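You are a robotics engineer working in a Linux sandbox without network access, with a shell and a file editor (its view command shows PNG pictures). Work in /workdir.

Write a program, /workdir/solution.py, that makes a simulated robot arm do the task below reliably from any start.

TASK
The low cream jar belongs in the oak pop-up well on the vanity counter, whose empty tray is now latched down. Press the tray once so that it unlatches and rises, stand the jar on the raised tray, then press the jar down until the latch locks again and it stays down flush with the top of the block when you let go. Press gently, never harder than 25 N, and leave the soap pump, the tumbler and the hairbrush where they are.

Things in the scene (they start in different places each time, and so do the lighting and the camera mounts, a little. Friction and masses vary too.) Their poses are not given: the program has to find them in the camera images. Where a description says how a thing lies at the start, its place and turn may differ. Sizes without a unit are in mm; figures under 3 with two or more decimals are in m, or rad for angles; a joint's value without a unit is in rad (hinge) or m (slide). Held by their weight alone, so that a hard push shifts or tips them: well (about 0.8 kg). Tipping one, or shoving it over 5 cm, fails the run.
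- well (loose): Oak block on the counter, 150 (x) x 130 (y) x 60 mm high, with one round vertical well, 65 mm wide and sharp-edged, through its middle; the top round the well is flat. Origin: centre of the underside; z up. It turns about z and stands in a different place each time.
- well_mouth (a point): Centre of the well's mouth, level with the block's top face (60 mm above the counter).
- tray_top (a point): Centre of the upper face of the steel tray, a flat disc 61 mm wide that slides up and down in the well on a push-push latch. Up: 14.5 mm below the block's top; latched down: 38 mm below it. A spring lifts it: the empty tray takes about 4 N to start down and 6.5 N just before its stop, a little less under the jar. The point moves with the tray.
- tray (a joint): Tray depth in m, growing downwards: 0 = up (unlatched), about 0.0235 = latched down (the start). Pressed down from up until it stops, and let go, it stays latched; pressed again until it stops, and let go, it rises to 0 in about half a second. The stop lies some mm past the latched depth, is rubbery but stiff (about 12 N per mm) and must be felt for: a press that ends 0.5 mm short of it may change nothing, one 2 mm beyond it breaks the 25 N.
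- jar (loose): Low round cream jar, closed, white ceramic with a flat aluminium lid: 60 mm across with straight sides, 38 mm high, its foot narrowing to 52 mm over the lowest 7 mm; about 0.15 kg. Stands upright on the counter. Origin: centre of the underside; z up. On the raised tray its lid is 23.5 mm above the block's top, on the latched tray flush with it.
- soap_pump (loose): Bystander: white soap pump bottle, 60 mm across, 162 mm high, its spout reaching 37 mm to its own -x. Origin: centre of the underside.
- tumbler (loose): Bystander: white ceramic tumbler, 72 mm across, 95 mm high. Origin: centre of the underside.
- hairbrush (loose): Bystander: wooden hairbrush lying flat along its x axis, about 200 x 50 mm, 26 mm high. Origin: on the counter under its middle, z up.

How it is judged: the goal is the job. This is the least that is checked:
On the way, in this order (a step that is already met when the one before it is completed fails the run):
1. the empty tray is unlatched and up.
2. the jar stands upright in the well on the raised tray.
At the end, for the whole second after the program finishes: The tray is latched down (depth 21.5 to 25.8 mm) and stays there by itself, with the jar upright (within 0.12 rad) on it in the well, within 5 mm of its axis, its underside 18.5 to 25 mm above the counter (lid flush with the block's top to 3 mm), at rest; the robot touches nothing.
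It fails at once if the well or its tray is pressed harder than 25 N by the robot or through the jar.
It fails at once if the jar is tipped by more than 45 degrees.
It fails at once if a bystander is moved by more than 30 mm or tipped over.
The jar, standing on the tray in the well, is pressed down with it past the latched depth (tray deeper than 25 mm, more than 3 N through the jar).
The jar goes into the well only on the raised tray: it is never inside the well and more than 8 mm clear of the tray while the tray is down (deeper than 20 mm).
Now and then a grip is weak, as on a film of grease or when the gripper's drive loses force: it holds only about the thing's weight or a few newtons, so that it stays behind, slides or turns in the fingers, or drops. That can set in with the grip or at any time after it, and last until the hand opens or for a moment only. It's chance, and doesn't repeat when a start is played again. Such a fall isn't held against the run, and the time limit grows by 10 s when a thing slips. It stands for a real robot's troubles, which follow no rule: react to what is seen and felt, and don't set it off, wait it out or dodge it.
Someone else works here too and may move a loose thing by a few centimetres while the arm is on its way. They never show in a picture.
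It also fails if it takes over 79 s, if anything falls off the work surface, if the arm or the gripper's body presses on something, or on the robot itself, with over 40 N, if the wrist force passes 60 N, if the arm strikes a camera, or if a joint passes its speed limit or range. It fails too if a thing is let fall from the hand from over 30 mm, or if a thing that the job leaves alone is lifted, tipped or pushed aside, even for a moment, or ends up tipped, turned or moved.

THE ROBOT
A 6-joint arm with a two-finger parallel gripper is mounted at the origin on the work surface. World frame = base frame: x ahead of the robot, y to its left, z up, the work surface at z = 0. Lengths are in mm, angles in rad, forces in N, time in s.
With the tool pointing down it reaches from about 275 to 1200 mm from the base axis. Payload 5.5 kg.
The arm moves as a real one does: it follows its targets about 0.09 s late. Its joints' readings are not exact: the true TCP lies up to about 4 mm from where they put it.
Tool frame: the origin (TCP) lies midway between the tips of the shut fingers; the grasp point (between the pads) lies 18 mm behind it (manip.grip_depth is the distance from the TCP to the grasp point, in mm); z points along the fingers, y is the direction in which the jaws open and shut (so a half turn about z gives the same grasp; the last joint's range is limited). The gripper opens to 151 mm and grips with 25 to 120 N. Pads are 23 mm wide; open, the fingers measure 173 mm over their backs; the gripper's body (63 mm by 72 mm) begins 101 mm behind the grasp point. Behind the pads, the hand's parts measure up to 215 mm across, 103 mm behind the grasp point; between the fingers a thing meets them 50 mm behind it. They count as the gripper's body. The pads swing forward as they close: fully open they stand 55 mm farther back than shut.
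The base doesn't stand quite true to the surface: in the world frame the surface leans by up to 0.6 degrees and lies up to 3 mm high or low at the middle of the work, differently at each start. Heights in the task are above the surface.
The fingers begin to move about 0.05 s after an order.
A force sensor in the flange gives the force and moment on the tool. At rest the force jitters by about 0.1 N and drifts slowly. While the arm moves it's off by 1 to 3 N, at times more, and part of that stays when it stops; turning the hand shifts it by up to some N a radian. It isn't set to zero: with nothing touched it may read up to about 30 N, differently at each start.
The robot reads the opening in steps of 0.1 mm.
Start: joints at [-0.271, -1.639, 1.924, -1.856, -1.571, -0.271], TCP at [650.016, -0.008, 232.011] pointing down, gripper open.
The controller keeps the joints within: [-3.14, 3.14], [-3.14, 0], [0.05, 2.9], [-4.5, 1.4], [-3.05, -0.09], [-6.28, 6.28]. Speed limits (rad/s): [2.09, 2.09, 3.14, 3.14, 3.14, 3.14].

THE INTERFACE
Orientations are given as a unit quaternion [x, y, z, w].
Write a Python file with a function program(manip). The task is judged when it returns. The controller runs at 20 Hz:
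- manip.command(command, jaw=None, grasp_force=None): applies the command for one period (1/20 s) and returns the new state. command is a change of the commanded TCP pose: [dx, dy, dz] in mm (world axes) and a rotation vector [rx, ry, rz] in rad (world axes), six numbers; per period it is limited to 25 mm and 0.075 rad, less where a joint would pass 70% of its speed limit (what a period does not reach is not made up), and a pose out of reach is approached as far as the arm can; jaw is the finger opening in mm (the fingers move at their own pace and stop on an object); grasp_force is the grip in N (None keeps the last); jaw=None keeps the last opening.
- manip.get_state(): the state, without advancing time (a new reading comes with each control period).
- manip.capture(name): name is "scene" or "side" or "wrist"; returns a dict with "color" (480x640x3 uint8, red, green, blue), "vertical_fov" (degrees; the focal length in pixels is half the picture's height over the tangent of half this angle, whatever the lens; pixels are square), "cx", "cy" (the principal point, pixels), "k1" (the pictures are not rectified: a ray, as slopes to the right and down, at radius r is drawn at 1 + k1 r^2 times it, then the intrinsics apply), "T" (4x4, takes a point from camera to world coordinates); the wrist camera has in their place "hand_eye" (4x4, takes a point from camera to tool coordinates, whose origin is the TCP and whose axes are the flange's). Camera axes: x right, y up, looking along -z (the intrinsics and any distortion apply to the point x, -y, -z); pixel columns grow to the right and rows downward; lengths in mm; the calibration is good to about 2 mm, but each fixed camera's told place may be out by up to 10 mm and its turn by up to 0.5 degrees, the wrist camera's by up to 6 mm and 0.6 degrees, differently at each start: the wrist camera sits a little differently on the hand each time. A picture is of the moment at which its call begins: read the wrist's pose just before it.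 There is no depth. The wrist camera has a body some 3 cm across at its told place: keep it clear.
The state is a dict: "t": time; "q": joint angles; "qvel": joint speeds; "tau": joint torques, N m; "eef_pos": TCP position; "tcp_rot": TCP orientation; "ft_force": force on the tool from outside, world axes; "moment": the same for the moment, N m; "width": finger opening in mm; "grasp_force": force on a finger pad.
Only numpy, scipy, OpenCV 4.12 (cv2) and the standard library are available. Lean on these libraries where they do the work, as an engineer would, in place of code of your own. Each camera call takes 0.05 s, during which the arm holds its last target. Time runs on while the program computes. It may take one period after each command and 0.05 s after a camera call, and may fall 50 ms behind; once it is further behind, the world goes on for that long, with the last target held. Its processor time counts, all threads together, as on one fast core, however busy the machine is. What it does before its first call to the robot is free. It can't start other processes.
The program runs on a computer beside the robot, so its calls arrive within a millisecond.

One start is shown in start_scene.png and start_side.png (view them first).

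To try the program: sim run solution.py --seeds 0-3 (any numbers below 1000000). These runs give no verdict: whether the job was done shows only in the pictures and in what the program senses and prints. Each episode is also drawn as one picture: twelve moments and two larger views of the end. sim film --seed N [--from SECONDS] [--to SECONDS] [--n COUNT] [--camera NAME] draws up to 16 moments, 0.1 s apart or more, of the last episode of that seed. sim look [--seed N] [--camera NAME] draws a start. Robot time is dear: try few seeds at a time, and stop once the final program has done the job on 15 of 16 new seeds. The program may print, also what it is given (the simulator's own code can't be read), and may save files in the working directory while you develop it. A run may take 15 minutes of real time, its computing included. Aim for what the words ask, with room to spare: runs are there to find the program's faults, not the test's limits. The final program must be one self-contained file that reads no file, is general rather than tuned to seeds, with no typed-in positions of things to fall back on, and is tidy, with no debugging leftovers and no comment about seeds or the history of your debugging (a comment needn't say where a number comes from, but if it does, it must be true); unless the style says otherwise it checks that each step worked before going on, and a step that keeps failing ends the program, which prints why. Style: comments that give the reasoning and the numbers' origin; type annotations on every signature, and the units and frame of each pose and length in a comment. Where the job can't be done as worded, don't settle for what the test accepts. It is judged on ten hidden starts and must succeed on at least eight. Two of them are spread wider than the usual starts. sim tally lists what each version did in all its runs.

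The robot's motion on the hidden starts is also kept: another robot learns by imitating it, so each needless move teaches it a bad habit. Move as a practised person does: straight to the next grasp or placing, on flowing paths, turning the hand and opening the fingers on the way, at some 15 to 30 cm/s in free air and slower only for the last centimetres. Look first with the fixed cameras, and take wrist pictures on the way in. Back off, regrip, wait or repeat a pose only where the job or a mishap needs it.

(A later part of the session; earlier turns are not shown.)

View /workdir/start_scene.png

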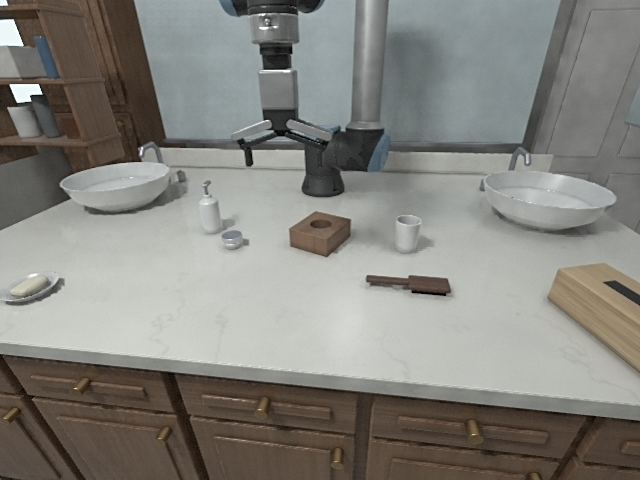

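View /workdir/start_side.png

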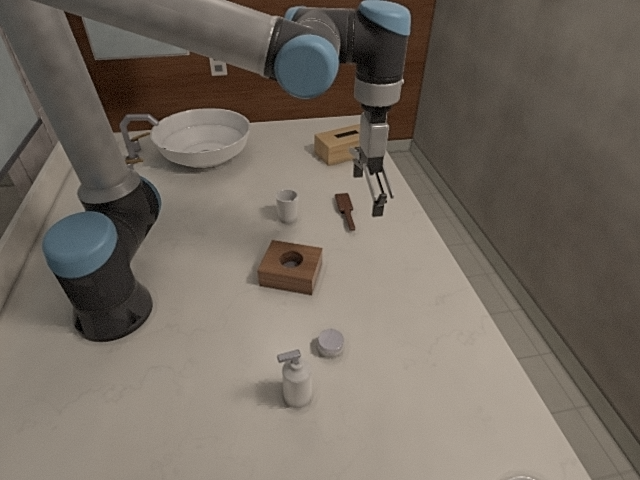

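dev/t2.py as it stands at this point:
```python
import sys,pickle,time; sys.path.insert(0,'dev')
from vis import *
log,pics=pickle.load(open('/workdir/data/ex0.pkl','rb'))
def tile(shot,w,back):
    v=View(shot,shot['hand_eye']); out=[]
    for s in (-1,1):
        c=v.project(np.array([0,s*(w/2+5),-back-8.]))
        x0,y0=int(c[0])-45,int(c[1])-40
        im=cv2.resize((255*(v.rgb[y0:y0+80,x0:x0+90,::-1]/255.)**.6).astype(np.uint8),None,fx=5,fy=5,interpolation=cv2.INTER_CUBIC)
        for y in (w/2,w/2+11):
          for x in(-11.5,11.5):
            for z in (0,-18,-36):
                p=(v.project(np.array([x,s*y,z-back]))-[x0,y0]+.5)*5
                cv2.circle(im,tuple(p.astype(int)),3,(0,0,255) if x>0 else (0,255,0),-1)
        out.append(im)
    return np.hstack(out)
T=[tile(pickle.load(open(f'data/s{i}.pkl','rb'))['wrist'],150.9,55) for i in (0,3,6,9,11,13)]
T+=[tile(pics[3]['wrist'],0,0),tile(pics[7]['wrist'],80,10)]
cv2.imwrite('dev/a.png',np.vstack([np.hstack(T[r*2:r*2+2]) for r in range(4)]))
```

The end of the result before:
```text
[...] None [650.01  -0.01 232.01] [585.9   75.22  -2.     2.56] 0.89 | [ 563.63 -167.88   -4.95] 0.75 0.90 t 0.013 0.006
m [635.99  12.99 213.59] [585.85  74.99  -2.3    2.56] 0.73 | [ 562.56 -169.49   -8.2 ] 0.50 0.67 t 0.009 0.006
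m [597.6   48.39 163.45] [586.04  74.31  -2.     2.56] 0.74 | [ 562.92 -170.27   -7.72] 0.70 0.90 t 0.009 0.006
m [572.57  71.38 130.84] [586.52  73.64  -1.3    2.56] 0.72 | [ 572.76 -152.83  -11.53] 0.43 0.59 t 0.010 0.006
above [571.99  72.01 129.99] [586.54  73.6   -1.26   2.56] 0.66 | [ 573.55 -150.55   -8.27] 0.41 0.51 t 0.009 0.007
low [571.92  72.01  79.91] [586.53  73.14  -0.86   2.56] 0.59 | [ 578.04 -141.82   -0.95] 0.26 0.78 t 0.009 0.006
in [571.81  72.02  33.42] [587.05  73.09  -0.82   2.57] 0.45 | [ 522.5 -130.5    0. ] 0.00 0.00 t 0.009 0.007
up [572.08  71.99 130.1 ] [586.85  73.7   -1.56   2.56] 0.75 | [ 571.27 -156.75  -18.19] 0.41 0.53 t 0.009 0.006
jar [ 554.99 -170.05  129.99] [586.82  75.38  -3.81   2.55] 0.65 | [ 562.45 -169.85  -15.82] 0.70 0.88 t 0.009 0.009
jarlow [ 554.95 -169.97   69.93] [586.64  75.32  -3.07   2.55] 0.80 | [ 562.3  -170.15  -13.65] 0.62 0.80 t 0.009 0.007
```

```bash
cd /workdir; cat > solution.py <<'E'
"""Unlatch the pop-up well, stand the cream jar on its tray and latch it down again.

The fixed cameras find every thing to about a centimetre. The wrist camera,
calibrated on the finger pads, follows the block and the jar on the way in.
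The latch is worked, and checked, by feel.

Units: mm, rad, N, s. Places are in the world (base) frame unless a comment
says otherwise. The tool always points straight down, so a hand pose is
[x, y, z, yaw] of the TCP. A block pose is [x, y, z, yaw] and a jar place is
[x, y, z], both of the centre of the underside.
"""
from __future__ import annotations

from collections import deque
from dataclasses import dataclass
from itertools import product
from typing import Any, Callable

import cv2
import numpy as np
from scipy.ndimage import maximum_filter
from scipy.optimize import least_squares
from scipy.spatial.transform import Rotation

cv2.setNumThreads(1)  # all threads' time counts, so more of them only cost

Array = np.ndarray
Outline = tuple[Array, Array]  # points on edges (mm) and their unit tangents
UP = np.array([0.0, 0.0, 1.0])
RISE = np.array([0.0, 0.0, 1.0, 0.0])  # UP as a change of hand pose

# Sizes from the task (mm).
BLOCK_X, BLOCK_Y, BLOCK_H = 150.0, 130.0, 60.0
WELL_R = 32.5
TRAY_UP, TRAY_LATCHED = 14.5, 38.0  # the tray's face below the block's top
JAR_R, JAR_H = 30.0, 38.0
PAD_HALF, PAD_THICK = 11.5, 11.0
LID_R = 29.0  # mm; in wrist pictures the lid's edge shows a little inside JAR_R

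# Handling. The seated jar stands 23.5 mm proud of the block, so pads that reach
# 16 mm down its side end 7.5 mm above the block.
GRIP_OVERLAP = 16.0  # mm
JAW_PICK, JAW_RELEASE = 86.0, 76.0  # mm; 13 and 8 mm of room on each side
JAW_EMPTY = 54.0  # mm; shut further than this, the fingers have lost the jar
GRIP_FORCE = 40.0  # N; ample for a jar of 1.5 N
HOVER = 22.0  # mm above a thing, where the last picture of it is taken
MARGIN = 15.0  # mm kept between the hand and anything it passes
TRIES = 3

# Pressing. The spring gives at most 6.5 N and the moving sensor errs by up to
# 3 N, so 11 N can only be the stop. At 5 mm/s the arm's lag and one period add
# 0.7 mm, or at most 8 N at 12 N/mm: still well below 25 N.
STOP_FORCE = 11.0  # N
TOUCH_FORCE = 0.8  # N on a pad; measured: 0 in air, 1.5 to 3 on the sprung tray
SEEK_SPEED, PRESS_SPEED, EASE_SPEED = 15.0, 5.0, 20.0  # mm/s

PERIOD = 0.05  # s
SPEED, ACCEL = 290.0, 1200.0  # mm/s and mm/s^2, peaks in free air
TURN_SPEED = 1.1  # rad/s, peak


class Failed(Exception):
    """A step cannot be done; the message says why."""


class Slipped(Exception):
    """The jar is no longer held as it was gripped; the message says how."""


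# ---------------------------------------------------------------- shapes

def ring(radius: float, z: float, count: int, half_angle: float = np.pi) -> Outline:
    """A level circle (mm, own frame), or its arc within half_angle of +x."""
    a = half_angle * ((np.arange(count) + 0.5) * 2 / count - 1)
    c, s = np.cos(a), np.sin(a)
    return np.stack([radius * c, radius * s, z + 0 * a], -1), np.stack([-s, c, 0 * a], -1)


def line(start: Any, end: Any, count: int) -> Outline:
    """A straight edge between two points (mm, own frame)."""
    span = np.subtract(end, start)
    points = np.add(start, np.outer((np.arange(count) + 0.5) / count, span))
    return points, np.tile(span / np.linalg.norm(span), (count, 1))


def join(*parts: Outline) -> Outline:
    return np.vstack([p[0] for p in parts]), np.vstack([p[1] for p in parts])


def flanks(r0: float, z0: float, r1: float, z1: float, count: int) -> Outline:
    """Both sides of a cone seen from +x, between two radii and heights (mm)."""
    return join(*(line((0, s * r0, z0), (0, s * r1, z1), count) for s in (1, -1)))


def turned(points: Array, yaw: Any) -> Array:
    """Points (n, 3) turned about z; m yaws give (m, n, 3)."""
    c, s = np.cos(yaw)[..., None], np.sin(yaw)[..., None]
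    x, y, z = points.T
    return np.stack([c * x - s * y, s * x + c * y, z + 0 * c], -1)


def grid(centre: Array, reach_x: float, reach_y: float, step: float) -> Array:
    """Level grid of places (rows, columns, 3) about centre, all in mm."""
    nx, ny = int(reach_x / step), int(reach_y / step)
    x, y = np.mgrid[-nx:nx + 1, -ny:ny + 1] * step
    return centre[:3] + np.stack([x, y, 0 * x], -1)


def box(xs: Any, ys: Any, zs: Any) -> Array:
    """All corners made of the given coordinates (mm)."""
    return np.array(list(product(xs, ys, zs)), float)


def cylinder(radius: float, z0: float, z1: float) -> Array:
    """Points round both rims of an upright cylinder (mm, own frame)."""
    return np.vstack([ring(radius, z, 12)[0] for z in (z0, z1)])


def apart(a: Array, b: Array) -> Any:
    """Horizontal distance (mm) between places or poses."""
    return np.hypot(a[..., 0] - b[..., 0], a[..., 1] - b[..., 1])


# Round things as a camera on their +x side sees them (mm, own frame). Sizes
# that the task does not give were read off the pictures.
JAR = join(ring(LID_R, JAR_H, 20), flanks(30, 8, 30, 36, 3), ring(27, 1, 6, 1.2))
TUMBLER = join(ring(34, 95, 18), flanks(30, 3, 36, 92, 8), ring(30, 0, 6, 1.3))
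PUMP = join(flanks(30, 3, 30, 100, 8), ring(30, 0, 6, 1.3), ring(30, 104, 6, 1.5),
            flanks(30, 106, 13, 122, 3), flanks(5, 130, 5, 150, 3))
BLOCK_BODY = box((-BLOCK_X / 2, BLOCK_X / 2), (-BLOCK_Y / 2, BLOCK_Y / 2), (0, BLOCK_H))


def block_outline(eye: Array, pose: Array, count: int) -> Outline:
    """The edges (mm, block frame) of the block at pose that are seen from eye (world)."""
    eye = turned((eye - pose[:3])[None], -pose[3])[0]
    corners = np.array([[1, 1, 0], [-1, 1, 0], [-1, -1, 0], [1, -1, 0]]) * [BLOCK_X / 2, BLOCK_Y / 2, 0]
    middles = (corners + np.roll(corners, 1, axis=0)) / 2
    facing = ((eye - middles) * middles).sum(1) > 0
    top = UP * BLOCK_H
    parts = [ring(WELL_R, BLOCK_H, 2 * count)]
    for i in range(4):
        a, b = corners[i - 1], corners[i]
        parts.append(line(a + top, b + top, count))
        if facing[i]:
            parts.append(line(a, b, count))
        if facing[i] != facing[i - 1]:
            parts.append(line(a, a + top, count // 3))
    return join(*parts)


def pad_setback(width: float) -> float:
    """How far (mm) the fingertips stand behind the TCP at an opening (mm).

    They swing on an arc; a radius of 79.3 mm gives the stated 55 mm when fully open.
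    """
    return 79.3 - float(np.sqrt(79.3 ** 2 - (width / 2) ** 2))


def hand_bodies(width: float) -> list[Array]:
    """Convex hulls (mm, tool frame) of the parts of the hand that the wrist camera sees."""
    half, tip = width / 2, -pad_setback(width)
    bodies = [box((-30, 30), (-40, 40), (-119, -150))]
    for s in (1, -1):
        bodies.append(box((-PAD_HALF, PAD_HALF), (s * half, s * (half + PAD_THICK)), (tip, tip - 50)))
        bodies.append(np.vstack([box((-22, 22), (s * half, s * (half + 34)), (tip - 42, tip - 60)),
                                 box((-22, 22), (s * 6, s * 36), (-119,))]))
    return bodies


# ---------------------------------------------------------------- pictures

def sample(image: Array, pixels: Array) -> Array:
    """Image values at pixels (m, n, 2); zero outside the picture."""
    return cv2.remap(image, pixels.astype(np.float32), None, cv2.INTER_LINEAR)


class View:
    """One picture with its camera, prepared for finding known shapes by their edges."""

    def __init__(self, shot: dict[str, Any], pose: Array, shrink: int = 1) -> None:
        """pose: 4x4, camera to the frame wanted (mm). Searches use 1/shrink of the resolution."""
        rgb = shot["color"].astype(np.float32)
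        self.focal = rgb.shape[0] / 2 / np.tan(np.radians(shot["vertical_fov"]) / 2)
        self.centre = np.array([shot["cx"], shot["cy"]])
        self.k1 = shot["k1"]
        self.axes = pose[:3, :3] * [1, -1, -1]  # right, down, ahead
        self.eye = pose[:3, 3].copy()
        self.shrink = shrink
        self.visible = np.ones(rgb.shape[:2], np.uint8)

        # Brightness and warmth (red minus blue). White things on a white counter
        # may differ in warmth only, so it is weighted up.
        mix = np.array([[1 / 3, 1 / 3, 1 / 3], [2, 0, -2]], np.float32)
        self.tones = cv2.GaussianBlur(cv2.transform(rgb, mix), (0, 0), 0.9)

        # Logarithms make contrast independent of the lighting.
        small = cv2.resize(rgb, None, fx=1 / shrink, fy=1 / shrink, interpolation=cv2.INTER_AREA)
        logs = cv2.transform(cv2.log(cv2.GaussianBlur(small, (0, 0), 0.8) + 20), mix)
        logs[..., 1] = self.warmth = cv2.GaussianBlur(logs[..., 1], (0, 0), 0.8)

        # Edge direction as a doubled angle, so that it is blind to which side is
        # darker; its length saturates above a slope of 1.2 % per pixel.
        gx = cv2.Sobel(logs, cv2.CV_32F, 1, 0, scale=1 / 8)
        gy = cv2.Sobel(logs, cv2.CV_32F, 0, 1, scale=1 / 8)
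        xx, yy, xy = (p[..., 0] + p[..., 1] for p in (gx * gx, gy * gy, gx * gy))
        norm = xx + yy + 0.012 ** 2
        self.grain = cv2.GaussianBlur(cv2.merge([(xx - yy) / norm, 2 * xy / norm]), (0, 0), 0.8)

    def project(self, points: Array) -> Array:
        """Pixels (..., 2) of points (..., 3; mm)."""
        x, y, z = self.axes.T @ (points - self.eye).reshape(-1, 3).T
        z = np.maximum(z, 1.0)
        x, y = x / z, y / z
        scale = self.focal * (1 + self.k1 * np.minimum(x * x + y * y, 2.0))
        pixels = np.stack([x * scale + self.centre[0], y * scale + self.centre[1]], -1)
        return pixels.reshape(*points.shape[:-1], 2)

    def trace(self, points: Array, tangents: Array) -> tuple[Array, Array]:
        """Pixels of edge points (mm) and the edges' unit normals in the picture."""
        pixels = self.project(points)
        along = self.project(points + tangents) - pixels
        length = np.hypot(along[..., 0], along[..., 1]) + 1e-9
        return pixels, np.stack([along[..., 1] / length, -along[..., 0] / length], -1)

    def hide(self, body: Array) -> None:
        """Ignore the part of the picture that a convex body (points, mm) covers."""
        hull = cv2.convexHull(np.round(self.project(body)).astype(np.int32))
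        cv2.fillConvexPoly(self.visible, hull, 0)
        cv2.polylines(self.visible, [hull], True, 0, 3 * self.shrink)

    def match(self, points: Array, tangents: Array) -> Array:
        """Scores (m) of m outlines (m, n, 3; mm): about 0.7 on the thing, 0 off it.

        A hidden point scores 0.25, so that being hidden neither proves nor refutes.
        """
        pixels, normals = self.trace(points, tangents)
        nx, ny = normals[..., 0], normals[..., 1]
        grain = sample(self.grain, (pixels + 0.5) / self.shrink - 0.5)
        agree = grain[..., 0] * (nx * nx - ny * ny) + grain[..., 1] * 2 * nx * ny
        return np.where(sample(self.visible, pixels) > 0, agree, 0.25).mean(-1)

    def match_round(self, shape: Outline, places: Array) -> Array:
        """Scores of a round thing standing at each of places (..., 3; mm)."""
        flat = places.reshape(-1, 3)
        yaw = np.arctan2(self.eye[1] - flat[:, 1], self.eye[0] - flat[:, 0])
        scores = self.match(turned(shape[0], yaw) + flat[:, None], turned(shape[1], yaw))
        return scores.reshape(places.shape[:-1])

    def woodiness(self, points: Array) -> Array:
        """0 to 1 at points (m, n, 3; mm): how much warmer than most of them each looks."""
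        warmth = sample(self.warmth, self.project(points) / self.shrink)
        return np.clip((warmth - np.median(warmth)) / 0.5, 0, 1)

    def fit(self, outline: Callable[[Array], Outline], start: Array, spread: Any) -> tuple[Array, float]:
        """Move an outline onto the nearest edges, to a fraction of a pixel.

        spread is how far each parameter may be from start. Returns the parameters
        and the share of the visible outline that then lies on an edge (0 if less
        than a quarter of it is visible).
        """
        best = start
        for reach in (4.0, 2.0):  # pixels searched to each side
            pixels, normals = self.trace(*outline(best))
            steps = np.arange(-reach - 1, reach + 1.1, 0.5)
            across = pixels[:, None] + steps[:, None] * normals[:, None]
            tones = sample(self.tones, across)
            slope = np.linalg.norm(tones[:, 2:] - tones[:, :-2], axis=-1)
            before, at, after, steps = slope[:, :-2], slope[:, 1:-1], slope[:, 2:], steps[2:-2]
            peaks = at * (at >= before) * (at > after) * np.exp(-0.5 * (steps / reach) ** 2)
            pick = np.arange(len(peaks)), peaks.argmax(1)
            a, b, c = before[pick], at[pick], after[pick]
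            shift = steps[pick[1]] + 0.25 * (a - c) / np.minimum(a - 2 * b + c, -1e-6)
            edges = pixels + shift[:, None] * normals
            seen = sample(self.visible, across).min(1) > 0
            weight = np.minimum(b / 8, 1) * seen * (peaks[pick] > 1.5)  # weaker is noise

            def misses(values: Array) -> Array:
                return ((self.project(outline(values)[0]) - edges) * normals).sum(1)

            def residuals(values: Array) -> Array:
                return np.append(misses(values) * weight, (values - start) / spread * 0.3)

            best = least_squares(residuals, best, loss="cauchy", f_scale=reach / 5,
                                 x_scale=spread, ftol=1e-3, max_nfev=10).x
        on_edge = (weight > 0) & (np.abs(misses(best)) < 1.0)
        return best, float(on_edge.sum() / seen.sum()) if seen.mean() > 0.25 else 0.0


def calibrate_mount(shot: dict[str, Any], width: float) -> Array:
    """The wrist camera's pose (4x4, camera to tool, mm), shifted so that the pads fit.

    Its told place may be 6 mm out, too much for the 2.5 mm round the jar in the
    well. The open pads (width in mm) are a target of known shape at working range.
    """
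    half, tip = width / 2, -pad_setback(width)
    points, tangents = join(*(edge for s in (1, -1) for edge in (
        line((-10, s * half, tip), (10, s * half, tip), 12),
        line((PAD_HALF, s * (half + 5), tip), (PAD_HALF, s * (half + 10), tip), 6),
        line((-PAD_HALF, s * half, tip - 1), (-PAD_HALF, s * half, tip - 7), 3))))
    view = View(shot, shot["hand_eye"])
    shifts = np.vstack([grid(UP * z, 9, 9, 0.9).reshape(-1, 3) for z in np.arange(-9, 7, 1.5)])
    start = shifts[view.match(points + shifts[:, None], tangents).argmax()]
    shift, support = view.fit(lambda s: (points + s, tangents), start, 5.0)
    if support < 0.5:
        raise Failed("the finger pads are not seen by the wrist camera")
    mount = shot["hand_eye"].copy()
    mount[:3, 3] -= shift
    return mount


def find_block(view: View, near: Array, reach: float, turns: Array, rise: float) -> tuple[Array, float]:
    """The block's pose within reach (mm) and turns (rad) of the pose near, and its support.

    rise is how far (mm) its height may differ.
    """
    places = grid(near, reach, reach, 4.0).reshape(-1, 3)
    best_score, best = -np.inf, near
    for yaw in near[3] + turns:
        points, tangents = block_outline(view.eye, np.append(near[:3], yaw), 6)
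        scores = view.match(turned(points, yaw) + places[:, None], turned(tangents, yaw))
        if scores.max() > best_score:
            best_score, best = scores.max(), np.append(places[scores.argmax()], yaw)
    points, tangents = block_outline(view.eye, best, 18)
    return view.fit(lambda p: (turned(points, p[3]) + p[:3], turned(tangents, p[3])),
                    best, np.array([10, 10, rise, 0.1]))


def find_lid(view: View, places: Array) -> tuple[Array, float]:
    """The one of places (m, 3; mm) where a jar's lid shows best, refined, and its support.

    The lid's rounded rim makes its size a poor measure of distance, so the
    height stays as given and the radius is left to vary.
    """
    points, tangents = ring(LID_R, JAR_H, 28)
    scores = view.match(points + places[:, None], tangents)
    place = places[scores.argmax()]
    unit, tangents = ring(1.0, 0.0, 60)
    (x, y, _), support = view.fit(lambda p: (unit * p[2] + [p[0], p[1], place[2] + JAR_H], tangents),
                                  np.append(place[:2], LID_R), np.array([10, 10, 0.3]))
    return np.array([x, y, place[2]]), support if scores.max() > 0.35 else 0.0


ALL_TURNS = np.radians(np.arange(0, 180, 4.0))  # the block looks the same after a half turn
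SMALL_TURNS = np.radians([-3.0, 0.0, 3.0])


def joint_score(views: list[View], shape: Outline, places: Array) -> Array:
    """Summed scores over a grid of places; each camera may be a cell out."""
    return sum(maximum_filter(view.match_round(shape, places), 3) for view in views)


def peak(scores: Array, places: Array) -> Array:
    """The place (mm) in the middle of the highest plateau of a score grid."""
    return places.reshape(-1, 3)[cv2.GaussianBlur(scores, (3, 3), 0).argmax()]


def search_area() -> Array:
    """Places (mm) on the stretch of counter ahead of the robot that both fixed cameras see."""
    return grid(np.array([560.0, 0.0, 0.0]), 300, 560, 6.5)


@dataclass
class Scene:
    """Where the things are believed to be (mm, rad)."""

    block: Array
    jar: Array
    pump: Array
    tumbler: Array
    brush: Array  # (n, 3) places that it covers

    def bystander_bodies(self) -> list[Array]:
        """Convex hulls (mm) of the tall bystanders."""
        return [self.pump + cylinder(30, 0, 110), self.pump + cylinder(12, 110, 162),
                self.tumbler + cylinder(36, 0, 95)]

    def block_body(self) -> Array:
        """The block's corners (mm)."""
        return turned(BLOCK_BODY, self.block[3]) + self.block[:3]

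    def outside_block(self, places: Array) -> Array:
        """Distance (mm) of places from the block's footprint, negative inside it."""
        own = turned(places.reshape(-1, 3) - self.block[:3], -self.block[3])
        return (np.abs(own[:, :2]) - [BLOCK_X / 2, BLOCK_Y / 2]).max(1).reshape(places.shape[:-1])

    def free(self, places: Array) -> Array:
        """Which places (mm) are far enough from the tall bystanders for the jar to stand there."""
        return np.minimum(apart(places, self.pump), apart(places, self.tumbler)) > 55

    def columns(self, with_jar: bool) -> Array:
        """Obstacles as upright cylinders, rows of [x, y, top, radius] in mm.

        The bystanders are 8 mm wider than they are, for the fixed cameras' error.
        """
        tops = turned(box(np.linspace(-65, 65, 8), np.linspace(-55, 55, 7), (BLOCK_H,)), self.block[3])
        parts = [(tops + self.block[:3], 12), (self.brush + UP * 26, 8), (self.tumbler + UP * 95, 44),
                 (self.pump + UP * 122, 38), (self.pump + UP * 162, 46)]
        if with_jar:
            parts.append((self.jar + UP * JAR_H, JAR_R))
        return np.vstack([np.insert(np.atleast_2d(p), 3, radius, axis=1) for p, radius in parts])


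def survey(views: list[View]) -> Scene:
    """Find all things in the fixed cameras' pictures, shifting the cameras to agree."""
    places = search_area()
    coarse = places[::2, ::2].reshape(-1, 3)

    # The block is the one big thing of wood; its edges then give its pose.
    probes = coarse[:, None] + grid(UP * 50, 40, 40, 40).reshape(-1, 3)
    near = np.append(coarse[sum(v.woodiness(probes).mean(1) for v in views).argmax()], 0.0)
    found = [find_block(views[0], near, 36, ALL_TURNS, 0.01)]
    found.append(find_block(views[1], found[0][0], 40, SMALL_TURNS, 0.01))
    if min(support for _, support in found) < 0.35:
        raise Failed("the oak block is not seen by both fixed cameras")
    block = (found[0][0] + found[1][0]) / 2
    for view, (pose, _) in zip(views, found):
        view.eye[:2] += block[:2] - pose[:2]
    scene = Scene(block, block[:3], block[:3], block[:3], np.empty((0, 3)))
    clear = scene.outside_block(places) > 20
    for view in views:
        view.hide(scene.block_body())

    # The brush is the wood that is left.
    wood = np.minimum(*(v.woodiness(coarse[:, None] + UP * 18)[:, 0] for v in views))
    scene.brush = coarse[(wood > 0.4) & (scene.outside_block(coarse) > 25)]

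    # Pump and tumbler resemble each other: keep the better way to tell them apart.
    pumps, tumblers = (joint_score(views, shape, places) * clear for shape in (PUMP, TUMBLER))
    best = -np.inf
    for pump_first in (True, False):
        first, second = (pumps, tumblers) if pump_first else (tumblers, pumps)
        one = peak(first, places)
        second = second * (apart(places, one) > 60)
        if first.max() + second.max() > best:
            best, other = first.max() + second.max(), peak(second, places)
            scene.pump, scene.tumbler = (one, other) if pump_first else (other, one)

    # The jar comes last, as any of the others may hide it from one camera.
    for view, body in product(views, scene.bystander_bodies()):
        view.hide(body)
    scene.jar = peak(joint_score(views, JAR, places) * clear * scene.free(places), places)
    return scene


# ---------------------------------------------------------------- motion

@dataclass
class Stroke:
    """A smooth change of hand pose (mm, rad). Overlapping strokes add up to a flowing path."""

    start: float  # s
    span: float  # s
    change: Array

    def done_by(self, time: Any) -> Array:
        """The part of the change made by time (s; one or several)."""
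        phase = np.clip((np.asarray(time) - self.start) / self.span, 0, 1)
        return (1 - np.cos(np.pi * phase))[..., None] / 2 * self.change


def stroke(change: Array, start: float = 0.0, speed: float = SPEED) -> Stroke:
    """The quickest stroke within the limits, from start (s) at up to speed (mm/s)."""
    length = np.linalg.norm(change[:3])
    span = max(np.pi / 2 * length / speed, np.pi * np.sqrt(length / (2 * ACCEL)),
               np.pi / 2 * abs(change[3]) / TURN_SPEED, 0.15)
    return Stroke(start, span, change)


class Arm:
    """Plays strokes through the controller and keeps the latest readings."""

    def __init__(self, manip: Any) -> None:
        self.manip = manip
        self.state = manip.get_state()
        ahead = self.tool()[:3, 0]
        self.sent = np.append(self.state["eef_pos"], np.arctan2(ahead[1], ahead[0]))  # hand pose
        self.origin = self.sent.copy()  # the hand pose that the strokes are added to
        self.last_step = np.zeros(4)
        self.strokes: list[Stroke] = []
        self.clock = 0.0  # s along the strokes; it pauses while the program thinks
        self.jaw: float = self.state["width"]  # mm, wanted
        self.lifts: deque[float] = deque(maxlen=10)  # N, the latest upward forces

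    @property
    def z(self) -> float:
        """The TCP's measured height (mm)."""
        return self.state["eef_pos"][2]

    @property
    def goal(self) -> Array:
        """The hand pose at which the strokes will end."""
        return self.origin + sum(s.change for s in self.strokes)

    @property
    def time_left(self) -> float:
        return max([s.start + s.span - self.clock for s in self.strokes], default=0.0)

    @property
    def touching(self) -> bool:
        return self.state["grasp_force"] > TOUCH_FORCE

    def tool(self) -> Array:
        """The measured tool pose (4x4, tool to world, mm)."""
        pose = np.eye(4)
        pose[:3, :3] = Rotation.from_quat(self.state["tcp_rot"]).as_matrix()
        pose[:3, 3] = self.state["eef_pos"]
        return pose

    def add(self, *strokes: Stroke) -> None:
        """Queue strokes whose start times count from now."""
        self.strokes += [Stroke(s.start + self.clock, s.span, s.change) for s in strokes]

    def head_for(self, z: float, speed: float = SPEED) -> None:
        """Queue a vertical stroke that makes the TCP end at height z (mm)."""
        self.add(stroke(RISE * (z - self.goal[2]), speed=speed))

    def step(self, climb: float = 0.0, periods: float = 1.0) -> None:
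        """Run one period, going periods along the strokes and climbing at climb (mm/s) as well."""
        self.clock += periods * PERIOD
        self.origin = self.origin + RISE * climb * PERIOD
        change = self.origin + sum(s.done_by(self.clock) for s in self.strokes) - self.sent
        # The controller drops what passes its limits (25 mm, 0.075 rad, and per joint
        # 0.073 rad at the base and 0.11 rad at the wrist), so stay within them here.
        swing = np.hypot(*change[:2]) / np.hypot(*self.sent[:2])
        change /= max(1.0, np.linalg.norm(change[:3]) / 24, abs(change[3]) / 0.072,
                      swing / 0.055, (abs(change[3]) + 1.2 * swing) / 0.105)
        self.state = self.manip.command([*change[:3], 0.0, 0.0, change[3]], self.jaw, GRIP_FORCE)
        self.sent, self.last_step = self.sent + change, change
        self.lifts.append(self.state["ft_force"][2])

    def finish(self, early: float = 0.0) -> None:
        """Play the strokes until early (s) before their end."""
        while self.time_left > early + 1e-6:
            self.step()

    def wait_for(self, ready: Callable[[], bool], limit: float) -> bool:
        """Carry on until ready() holds, for at most limit (s); says whether it does."""
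        for _ in range(round(limit / PERIOD)):
            if ready():
                break
            self.step()
        return ready()

    def freeze(self) -> None:
        """Drop the strokes and hold the last target."""
        self.origin, self.strokes = self.sent.copy(), []

    def brake(self) -> None:
        """Drop the strokes and slow down smoothly."""
        last = self.last_step
        for share in (0.6, 0.35, 0.15):
            self.origin, self.strokes = self.sent + share * last, []
            self.step()

    def push_gauge(self) -> Callable[[], float]:
        """A reading of how hard (N) the tool pushes down, zeroed on the last half second."""
        zero = float(np.median(self.lifts))
        return lambda: self.lifts[-1] - zero


def clearance(poses: Array, width: float, loaded: bool, columns: Array) -> Array:
    """Room (mm) between the columns and the hand at each of poses (n, 4), opened to width (mm)."""
    tip = pad_setback(width)
    # Boxes open at the top: half sizes along tool x and y, and height above the TCP (mm).
    boxes = [(PAD_HALF, width / 2 + PAD_THICK, tip), (22, width / 2 + 34, tip + 42), (36, 36, 119)]
    if loaded:
        boxes.append((JAR_R, JAR_R, tip + GRIP_OVERLAP - JAR_H))
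    dx, dy = (columns[:, i] - poses[:, i, None] for i in (0, 1))
    c, s = np.cos(poses[:, 3, None]), np.sin(poses[:, 3, None])
    x, y = np.abs(c * dx + s * dy), np.abs(c * dy - s * dx)
    room = [np.maximum(np.hypot(np.maximum(x - half_x, 0), np.maximum(y - half_y, 0)) - columns[:, 3],
                       poses[:, 2, None] + bottom - columns[:, 2]) for half_x, half_y, bottom in boxes]
    return np.min(room, axis=(0, 2))


def choose_yaw(tcp: Array, yaw_now: float, width: float, columns: Array) -> float:
    """The least turn from yaw_now that leaves the hand good room with its TCP at tcp (mm)."""
    yaws = np.radians(np.arange(-100, 101, 5.0))  # covers every grasp, camera away from the arm
    yaws = np.append(yaws, yaw_now)
    poses = np.column_stack([np.tile(tcp, (len(yaws), 1)), yaws])
    room = clearance(poses, width, False, columns)
    # Room beyond 25 mm is of no use; below it, 6 mm are worth a radian of turning.
    return float(yaws[np.argmax(np.minimum(room, 25) - 6 * np.abs(yaws - yaw_now))])


def plan(start: Array, goal: Array, lift: float, width: float, loaded: bool, columns: Array) -> list[Stroke]:
    """Strokes up, across and down between two hand poses, as low and as blended as is safe.

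    The hand first rises straight by lift (mm), out of or off whatever it is at.
    """
    across = (goal - start) * [1, 1, 0, 1]
    lowest = max(start[2] + 1.5 * lift, goal[2])
    for height in lowest + np.arange(0, 220, 15.0):
        up, down = stroke(RISE * (height - start[2])), stroke(RISE * (goal[2] - height))
        free_at = up.span * np.arccos(1 - 2 * lift / max(up.change[2], 1e-6)) / np.pi
        for blend in (1.0, 0.6, 0.3):
            over = stroke(across, free_at + (up.span - free_at) * (1 - blend))
            down.span = max(stroke(down.change).span, blend * over.span * 0.8)
            down.start = max(over.start + over.span + 0.15 - blend * down.span, 0.7 * up.span)
            times = np.arange(over.start, down.start + down.span, 0.07)
            path = start + sum(s.done_by(times) for s in (up, over, down))
            # The ends are as tight as the job makes them, so the margin tapers there.
            to_end = np.minimum(apart(path, start), apart(path, goal))
            moving = to_end > 3
            wanted = np.minimum(MARGIN, to_end[moving] / 2)
            if np.all(clearance(path[moving], width, loaded, columns) >= wanted):
                return [up, over, down]
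    return [up, stroke(across, up.span), stroke(down.change, up.span + stroke(across).span)]


# ---------------------------------------------------------------- the job

class Job:
    """The steps of the task, each with its check."""

    def __init__(self, manip: Any) -> None:
        self.manip = manip
        self.arm = Arm(manip)
        shots = {name: manip.capture(name) for name in ("scene", "side", "wrist")}
        views = {name: View(shots[name], shots[name]["T"]) for name in ("scene", "side")}
        self.scene = survey(list(views.values()))
        self.eyes = {name: view.eye for name, view in views.items()}  # mm, as shifted
        self.surveyed_block = self.scene.block.copy()
        self.mount = calibrate_mount(shots["wrist"], self.arm.state["width"])
        self.held: Array | None = None  # the held jar's place from the TCP (mm, yaw-0 world axes)
        self.lid_misses = 0  # pictures in a row without the held jar's lid
        self.stop_z = 0.0  # mm, the tray's face at its stop; set by the first press

    @property
    def top(self) -> float:
        """Height (mm) of the block's top."""
        return self.scene.block[2] + BLOCK_H

    def jar_in_hand(self) -> Array:
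        """Where (mm) the held jar is now."""
        tool = self.arm.tool()
        return tool[:3, 3] + turned(self.held[None], np.arctan2(tool[1, 0], tool[0, 0]))[0]

    # ------------------------------------------------------------ looking

    def wrist_view(self) -> View:
        """A wrist picture in the world frame, with the hand masked out."""
        self.arm.state = self.manip.get_state()
        tool = self.arm.tool()
        view = View(self.manip.capture("wrist"), tool @ self.mount, shrink=2)
        for body in hand_bodies(self.arm.state["width"]):
            view.hide(body @ tool[:3, :3].T + tool[:3, 3])
        return view

    def sight_block(self, view: View) -> bool:
        """Update the block's pose from a wrist picture; says whether it was seen."""
        scene = self.scene
        if view.match(*(a[None] for a in ring(WELL_R, BLOCK_H, 4))).size and not self.in_view(view, scene.block):
            return False
        felt = self.stop_z != 0.0  # a height that was felt is better than one seen
        rise = 0.01 if felt else 5.0
        pose, support = find_block(view, scene.block, 48, SMALL_TURNS[1:2], rise)
        if support < 0.6:  # it may have been moved and turned
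            pose, support = find_block(view, scene.block, 64, np.radians(np.arange(-24, 25, 4.0)), rise)
        if support < 0.5:
            return False
        scene.block = pose
        return True

    @staticmethod
    def in_view(view: View, place: Array) -> bool:
        """Whether place (mm) lies well inside the wrist picture's upper, unobstructed part."""
        column, row = view.project(place[:3] + UP * JAR_H)
        return 90 < column < 550 and 60 < row < 300

    def sight_jar(self, view: View) -> bool:
        """Update the standing jar's place from a wrist picture; says whether it was seen."""
        scene = self.scene
        if not self.in_view(view, scene.jar):
            return False
        places = grid(scene.jar, 65, 65, 2.5).reshape(-1, 3)
        on_block = scene.outside_block(scene.jar) < 0
        level = scene.outside_block(places) < 0 if on_block else scene.outside_block(places) > 20
        place, support = find_lid(view, places[scene.free(places) & level])
        if support < 0.5:
            return False
        scene.jar = place
        return True

    def watch_grip(self, view: View) -> None:
        """Follow the held jar in a wrist picture, then mask it out."""
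        jar = self.jar_in_hand()
        place, support = find_lid(view, jar + np.outer(np.arange(-GRIP_OVERLAP, 3), UP))
        self.lid_misses = 0 if support > 0.4 else self.lid_misses + 1
        if self.lid_misses >= 2:
            raise Slipped("the jar has turned in the fingers or left them")
        if self.lid_misses == 0:
            # It can only slide down, so it lies where the line of sight meets its own axis.
            sight = place + UP * JAR_H - view.eye
            along = sight[:2] @ (jar - view.eye)[:2] / (sight[:2] @ sight[:2])
            slide = view.eye[2] + along * sight[2] - JAR_H - jar[2]
            if slide < -2.5:  # less is within the measurement's noise
                self.held = self.held + UP * slide
        view.hide(self.jar_in_hand() + cylinder(JAR_R + 1, 0, JAR_H))

    # ------------------------------------------------------------ moving

    def check_grip(self) -> None:
        if self.held is not None and self.arm.state["width"] < JAW_EMPTY:
            raise Slipped("the jar has left the fingers")

    def approach(self, aim: Callable[[float], Array], sight: Callable[[View], bool],
                 lift: float, jaw: float) -> bool:
        """Travel to the hand pose aim(yaw) while sight() keeps it up to date.

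        The hand first rises by lift (mm), then sets the fingers to jaw (mm). Returns,
        still moving, once a last picture confirms the aim; False if none does.
        """
        arm = self.arm
        loaded = self.held is not None
        start = arm.goal
        width = 2 * JAR_R if loaded else max(jaw, arm.state["width"])
        arm.add(*plan(start, aim(start[3]), lift, width, loaded, self.scene.columns(not loaded)))
        since_look, late_looks = 0, 0
        while late_looks < 6:
            if arm.z > start[2] + lift - 1:
                arm.jaw = jaw
            self.check_grip()
            arriving = arm.time_left < 0.3
            if since_look < (2 if arriving else 5) or 0.3 <= arm.time_left < 0.45:
                arm.step()
                since_look += 1
                continue
            # The arm holds for a period during a picture; the steps on either side make it up.
            arm.step(periods=1.5)
            view = self.wrist_view()
            if loaded:
                self.watch_grip(view)
            seen = sight(view)
            change = aim(arm.goal[3]) - arm.goal
            correction = stroke(change)
            correction.span = max(correction.span, min(arm.time_left, 0.5))
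            arm.add(correction)
            arm.step(periods=1.5)
            since_look = 0
            if arriving and seen and np.linalg.norm(change[:3]) < 4 and abs(change[3]) < 0.05:
                return True
            late_looks += arriving
        return False

    def over_well(self, yaw: float, z: float) -> Array:
        """The hand pose at height z (mm) that centres the fingers, or the held jar, on the well."""
        well = self.scene.block[:3]
        width = 0.0 if self.held is None else JAW_RELEASE
        bystanders = self.scene.columns(False)
        bystanders = bystanders[bystanders[:, 2] > self.top + 10]
        yaw = choose_yaw(well + UP * (BLOCK_H - (TRAY_LATCHED if self.held is None else 0)), yaw, width, bystanders)
        offset = np.zeros(3) if self.held is None else turned(self.held[None], yaw)[0]
        return np.array([well[0] - offset[0], well[1] - offset[1], z - offset[2], yaw])

    # ------------------------------------------------------------ the latch

    def press(self, quick_to: float, speed: float, floor: float) -> tuple[float, float]:
        """Press down with the shut fingers until the stop is felt.

        Goes at speed (mm/s) to height quick_to, then creeps, but not below floor.
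        Returns the TCP's heights at first touch and at the stop (all mm).
        """
        arm = self.arm
        push = arm.push_gauge()
        arm.head_for(quick_to, speed)
        touch_z = None
        while push() < STOP_FORCE:
            if arm.z < floor:
                arm.head_for(self.top + 50)
                arm.finish()
                raise Failed("no stop was felt where the tray's should be")
            if touch_z is None and arm.touching:
                touch_z = arm.z
            creep = SEEK_SPEED if touch_z is None else PRESS_SPEED
            arm.step(-creep if arm.time_left < 0.1 else 0.0)
        stop_z = arm.z
        arm.freeze()
        arm.step()
        return stop_z if touch_z is None else touch_z, stop_z

    def tray_follows(self, latched_z: float) -> bool:
        """Ease off to 4 mm above latched_z (TCP, mm): only a free tray still pushes there."""
        while self.arm.z < latched_z + 4:
            self.arm.step(EASE_SPEED)
        return self.arm.touching

    def unlatch(self) -> None:
        """Press the empty tray once, so that it rises."""
        arm = self.arm
        lift = 0.0
        for _ in range(TRIES):
            if not self.approach(lambda yaw: self.over_well(yaw, self.top + HOVER), self.sight_block, lift, 0.0):
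                raise Failed("the wrist camera does not see the block")
            if not arm.wait_for(lambda: arm.state["width"] < 5, 1.5):
                raise Failed("the fingers do not shut")
            tray = self.top - TRAY_LATCHED  # good to about 3 mm
            touch_z, stop_z = self.press(tray + 6, 150, tray - 16)
            if abs(touch_z - tray) < 8 and touch_z - stop_z > 1.5:
                if self.tray_follows(touch_z) or arm.wait_for(lambda: arm.touching, 0.5):
                    # The touch gives the true height, and so the camera's error along the tool.
                    self.scene.block[2] += touch_z - tray
                    self.mount[2, 3] -= touch_z - tray
                    self.stop_z = stop_z
                    return
            print("the tray did not rise; pressing again")
            lift = max(self.top + 5 - arm.z, 5.0)
        raise Failed("the tray does not unlatch")

    def latch(self) -> None:
        """Press the seated jar down until the tray stays down."""
        arm = self.arm
        flush = self.top
        stop = self.stop_z + JAR_H
        for _ in range(TRIES):
            touch_z, stop_z = self.press(stop + 3, 55, stop - 4)
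            if stop_z > stop + 3:
                arm.head_for(flush + 50)
                arm.finish()
                raise Failed("the jar sticks before the tray's stop")
            if not self.tray_follows(flush):
                arm.head_for(flush + 70)
                arm.finish()
                return
            print("the tray did not latch; pressing again")
        arm.head_for(flush + 70)
        arm.finish()
        raise Failed("the tray does not latch")

    # ------------------------------------------------------------ the jar

    def grasp_z(self) -> float:
        """The TCP's height (mm) for gripping the standing jar."""
        return self.scene.jar[2] + JAR_H - GRIP_OVERLAP - pad_setback(2 * JAR_R)

    def over_jar(self, yaw: float) -> Array:
        """The hand pose from which to go straight down round the jar."""
        x, y, z = self.scene.jar
        yaw = choose_yaw(np.array([x, y, self.grasp_z()]), yaw, JAW_PICK, self.scene.columns(False))
        return np.array([x, y, z + JAR_H + HOVER, yaw])

    def pick(self, lift: float) -> None:
        """Go to the jar, first rising by lift (mm), and grip it."""
        arm = self.arm
        if not self.approach(self.over_jar, self.sight_jar, lift, JAW_PICK):
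            raise Slipped("the jar is not where it was seen")
        push = arm.push_gauge()
        arm.head_for(self.grasp_z(), 130)
        while arm.time_left > 0:
            arm.step()
            if push() > STOP_FORCE:
                arm.freeze()
                raise Slipped("a finger came down on something")
        arm.jaw = 0.0
        arm.wait_for(lambda: arm.state["grasp_force"] > GRIP_FORCE / 2 or arm.state["width"] < JAW_EMPTY, 0.7)
        if abs(arm.state["width"] - 2 * JAR_R) > 4:
            raise Slipped("the fingers did not close on the jar")

        # Block and jar are measured by the same camera, so its errors cancel in the placing.
        view = self.wrist_view()
        place, support = find_lid(view, grid(self.scene.jar, 8, 8, 2.0).reshape(-1, 3))
        offset = (place if support > 0.4 else self.scene.jar) - arm.state["eef_pos"]
        self.held = turned(offset[None], -arm.sent[3])[0]
        self.lid_misses = 0

    def place(self) -> None:
        """Carry the jar to the well and lower it on to the raised tray."""
        arm = self.arm
        if not self.approach(lambda yaw: self.over_well(yaw, self.top + HOVER), self.sight_block, 12, 0.0):
            raise Failed("the wrist camera does not see the block")
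        push = arm.push_gauge()
        seat = self.top - TRAY_UP - self.held[2]  # the TCP's height with the jar on the tray
        arm.head_for(seat + TRAY_UP + 5, 100)
        # The tray takes the jar's weight and yields at 4 N. The grip's height is only
        # known to about 3 mm, so feel for it, but keep the fingertips off the block.
        while arm.goal[2] > seat - 4 and not (arm.z < seat + 5 and push() > 2.5):
            arm.step(-30.0 if arm.time_left < 0.15 else 0.0)
            self.check_grip()
            if push() > STOP_FORCE:
                arm.freeze()
                arm.head_for(seat + TRAY_UP + HOVER)
                arm.finish()
                raise Slipped("the jar caught on the well's rim")
        arm.freeze()
        self.held = None

    def let_go(self) -> None:
        """Release the jar in the well and shut the fingers just above its lid."""
        arm = self.arm
        lid = self.top - TRAY_UP + JAR_H
        arm.jaw = JAW_RELEASE
        arm.wait_for(lambda: arm.state["width"] > 2 * JAR_R + 4, 1.0)
        well = self.scene.block
        arm.add(stroke(np.array([well[0], well[1], lid + 12, arm.goal[3]]) - arm.goal))
        arm.wait_for(lambda: arm.z > lid - 2, 1.0)
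        arm.jaw = 0.0
        if not arm.wait_for(lambda: arm.state["width"] < 20, 1.5):
            raise Failed("the fingers do not shut above the jar")

    def run(self) -> None:
        self.unlatch()
        self.pick(self.top + 5 - self.arm.z)
        self.place()
        self.let_go()
        self.latch()


def program(manip: Any) -> None:
    try:
        Job(manip).run()
        print("done: the jar is latched down in the well")
    except (Failed, Slipped) as reason:
        print(f"stopped: {reason}")
E
cat > dev/t4.py <<'E'
import sys,pickle,time; sys.path.insert(0,'.')
from solution import *
np.set_printoptions(precision=1,suppress=True,linewidth=200)
tiles=[]
for i in range(16):
    d=pickle.load(open(f'data/s{i}.pkl','rb')); t=time.process_time()
    V=[View(d[c],d[c]['T']) for c in('scene','side')]
    s=survey(V); t=time.process_time()-t
    m=calibrate_mount(d['wrist'],d['s']['width'])
    sc=joint_score(V,JAR,search_area()); P=search_area(); sc*=s.free(P)*(s.outside_block(P)>20)
    print(i,s.block,s.jar[:2],s.pump[:2],s.tumbler[:2],len(s.brush),'jar %.2f next %.2f'%(sc.max(),sc[apart(P,s.jar)>40].max()),'%.2f'%t,m[:3,3]-d['wrist']['hand_eye'][:3,3])
    v=V[0]; im=cv2.resize(d['scene']['color'][:,:,::-1],None,fx=1.5,fy=1.5)
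    for m,at,col in ((PUMP,s.pump,(0,0,255)),(TUMBLER,s.tumbler,(0,255,0)),(JAR,s.jar,(255,0,0)),((s.brush+UP*18,),None,(0,255,255))):
        if at is None: pts=m[0]
        else: dd=v.eye-at; pts=turned(m[0],np.arctan2(dd[1],dd[0]))+at
        for p in v.project(pts): cv2.circle(im,tuple(np.round(p*1.5).astype(int)),1,col,-1)
    tiles.append(im[255:495,240:720])
cv2.imwrite('dev/a.png',np.vstack([np.hstack(tiles[r*4:r*4+4]) for r in range(4)]))
E
OMP_NUM_THREADS=1 python3 dev/t4.py
```

View /workdir/dev/a.png

```text
0 [573.7  72.6   0.    2.6] [ 553.5 -169. ] [527.5 357.5] [ 599.  -266.5] 12 jar 1.16 next 0.66 0.57 [ 3.9 -2.2  3.6]
1 [458.5 128.6  -0.    0.5] [404.  435.5] [ 625.  -227.5] [ 462.5 -299. ] 19 jar 1.18 next 0.59 0.54 [2.9 3.6 3.4]
2 [438.1 -32.2  -0.    2.7] [ 436.5 -240.5] [ 638. -195.] [495.  357.5] 10 jar 1.17 next 0.70 0.53 [ 5.2 -2.1  1.7]
3 [444.9  52.6  -0.    0.1] [ 508.  -188.5] [ 488.5 -312. ] [488.5 325. ] 36 jar 1.13 next 0.66 0.69 [ 0.5 -0.9  4.6]
4 [495.5  59.    0.    2.6] [475.5 448.5] [ 638. -234.] [ 482.  -305.5] 4 jar 1.27 next 0.62 0.65 [-0.2 -0.8 -3. ]
5 [613.5 -32.1  -0.    2.9] [ 514.5 -195. ] [475.5 318.5] [ 612. -247.] 36 jar 1.25 next 0.62 0.52 [-3.5 -2.5 -0.3]
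6 [526.1 135.2   0.    3. ] [ 443.  -305.5] [ 638.  -253.5] [553.5 344.5] 16 jar 1.00 next 0.68 0.63 [ 1.1 -2.9  5.3]
7 [466.4 150.5   0.    2.8] [ 599. -299.] [ 430.  -318.5] [456. 403.] 34 jar 1.41 next 0.66 0.54 [1.4 0.2 2.5]
8 [560.4  35.6  -0.    0.3] [ 404.  -279.5] [ 579.5 -214.5] [521.  344.5] 30 jar 0.88 next 0.70 0.59 [2.5 0.8 3.1]
9 [468.8   3.9  -0.    0.3] [547. 377.] [ 391. -325.] [ 599. -195.] 34 jar 1.15 next 0.63 0.70 [ 0.7 -3.4  3.4]
10 [493.4 -25.1  -0.    2.7] [ 469. -312.] [ 631.5 -234. ] [456. 312.] 0 jar 0.78 next 0.59 0.59 [ 4.6  3.1 -0.7]
11 [503.3  -0.1  -0.    2.6] [ 696.5 -162.5] [436.5 325. ] [ 501.5 -305.5] 35 jar 1.22 next 0.73 0.52 [ 5.7 -3.2  0.3]
12 [592.6 147.7  -0.    2.8] [566.5 305.5] [ 612. -247.] [ 443. -260.] 36 jar 1.11 next 0.67 0.60 [-0.7 -0.7  4.8]
13 [578.7 -10.8  -0.    2.9] [566.5 279.5] [ 475.5 -279.5] [ 599.  -266.5] 43 jar 1.29 next 0.64 0.52 [ 0.8 -4.2  4.4]
14 [528.9  98.1  -0.    0.4] [ 560.  -240.5] [ 651. -208.] [469. 312.] 38 jar 0.96 next 0.63 0.50 [ 4.  -2.3  2.2]
15 [501.7 130.1  -0.    2.6] [ 469. -338.] [475.5 305.5] [ 612. -221.] 44 jar 1.05 next 0.66 0.58 [0.9 4.4 4.7]
```

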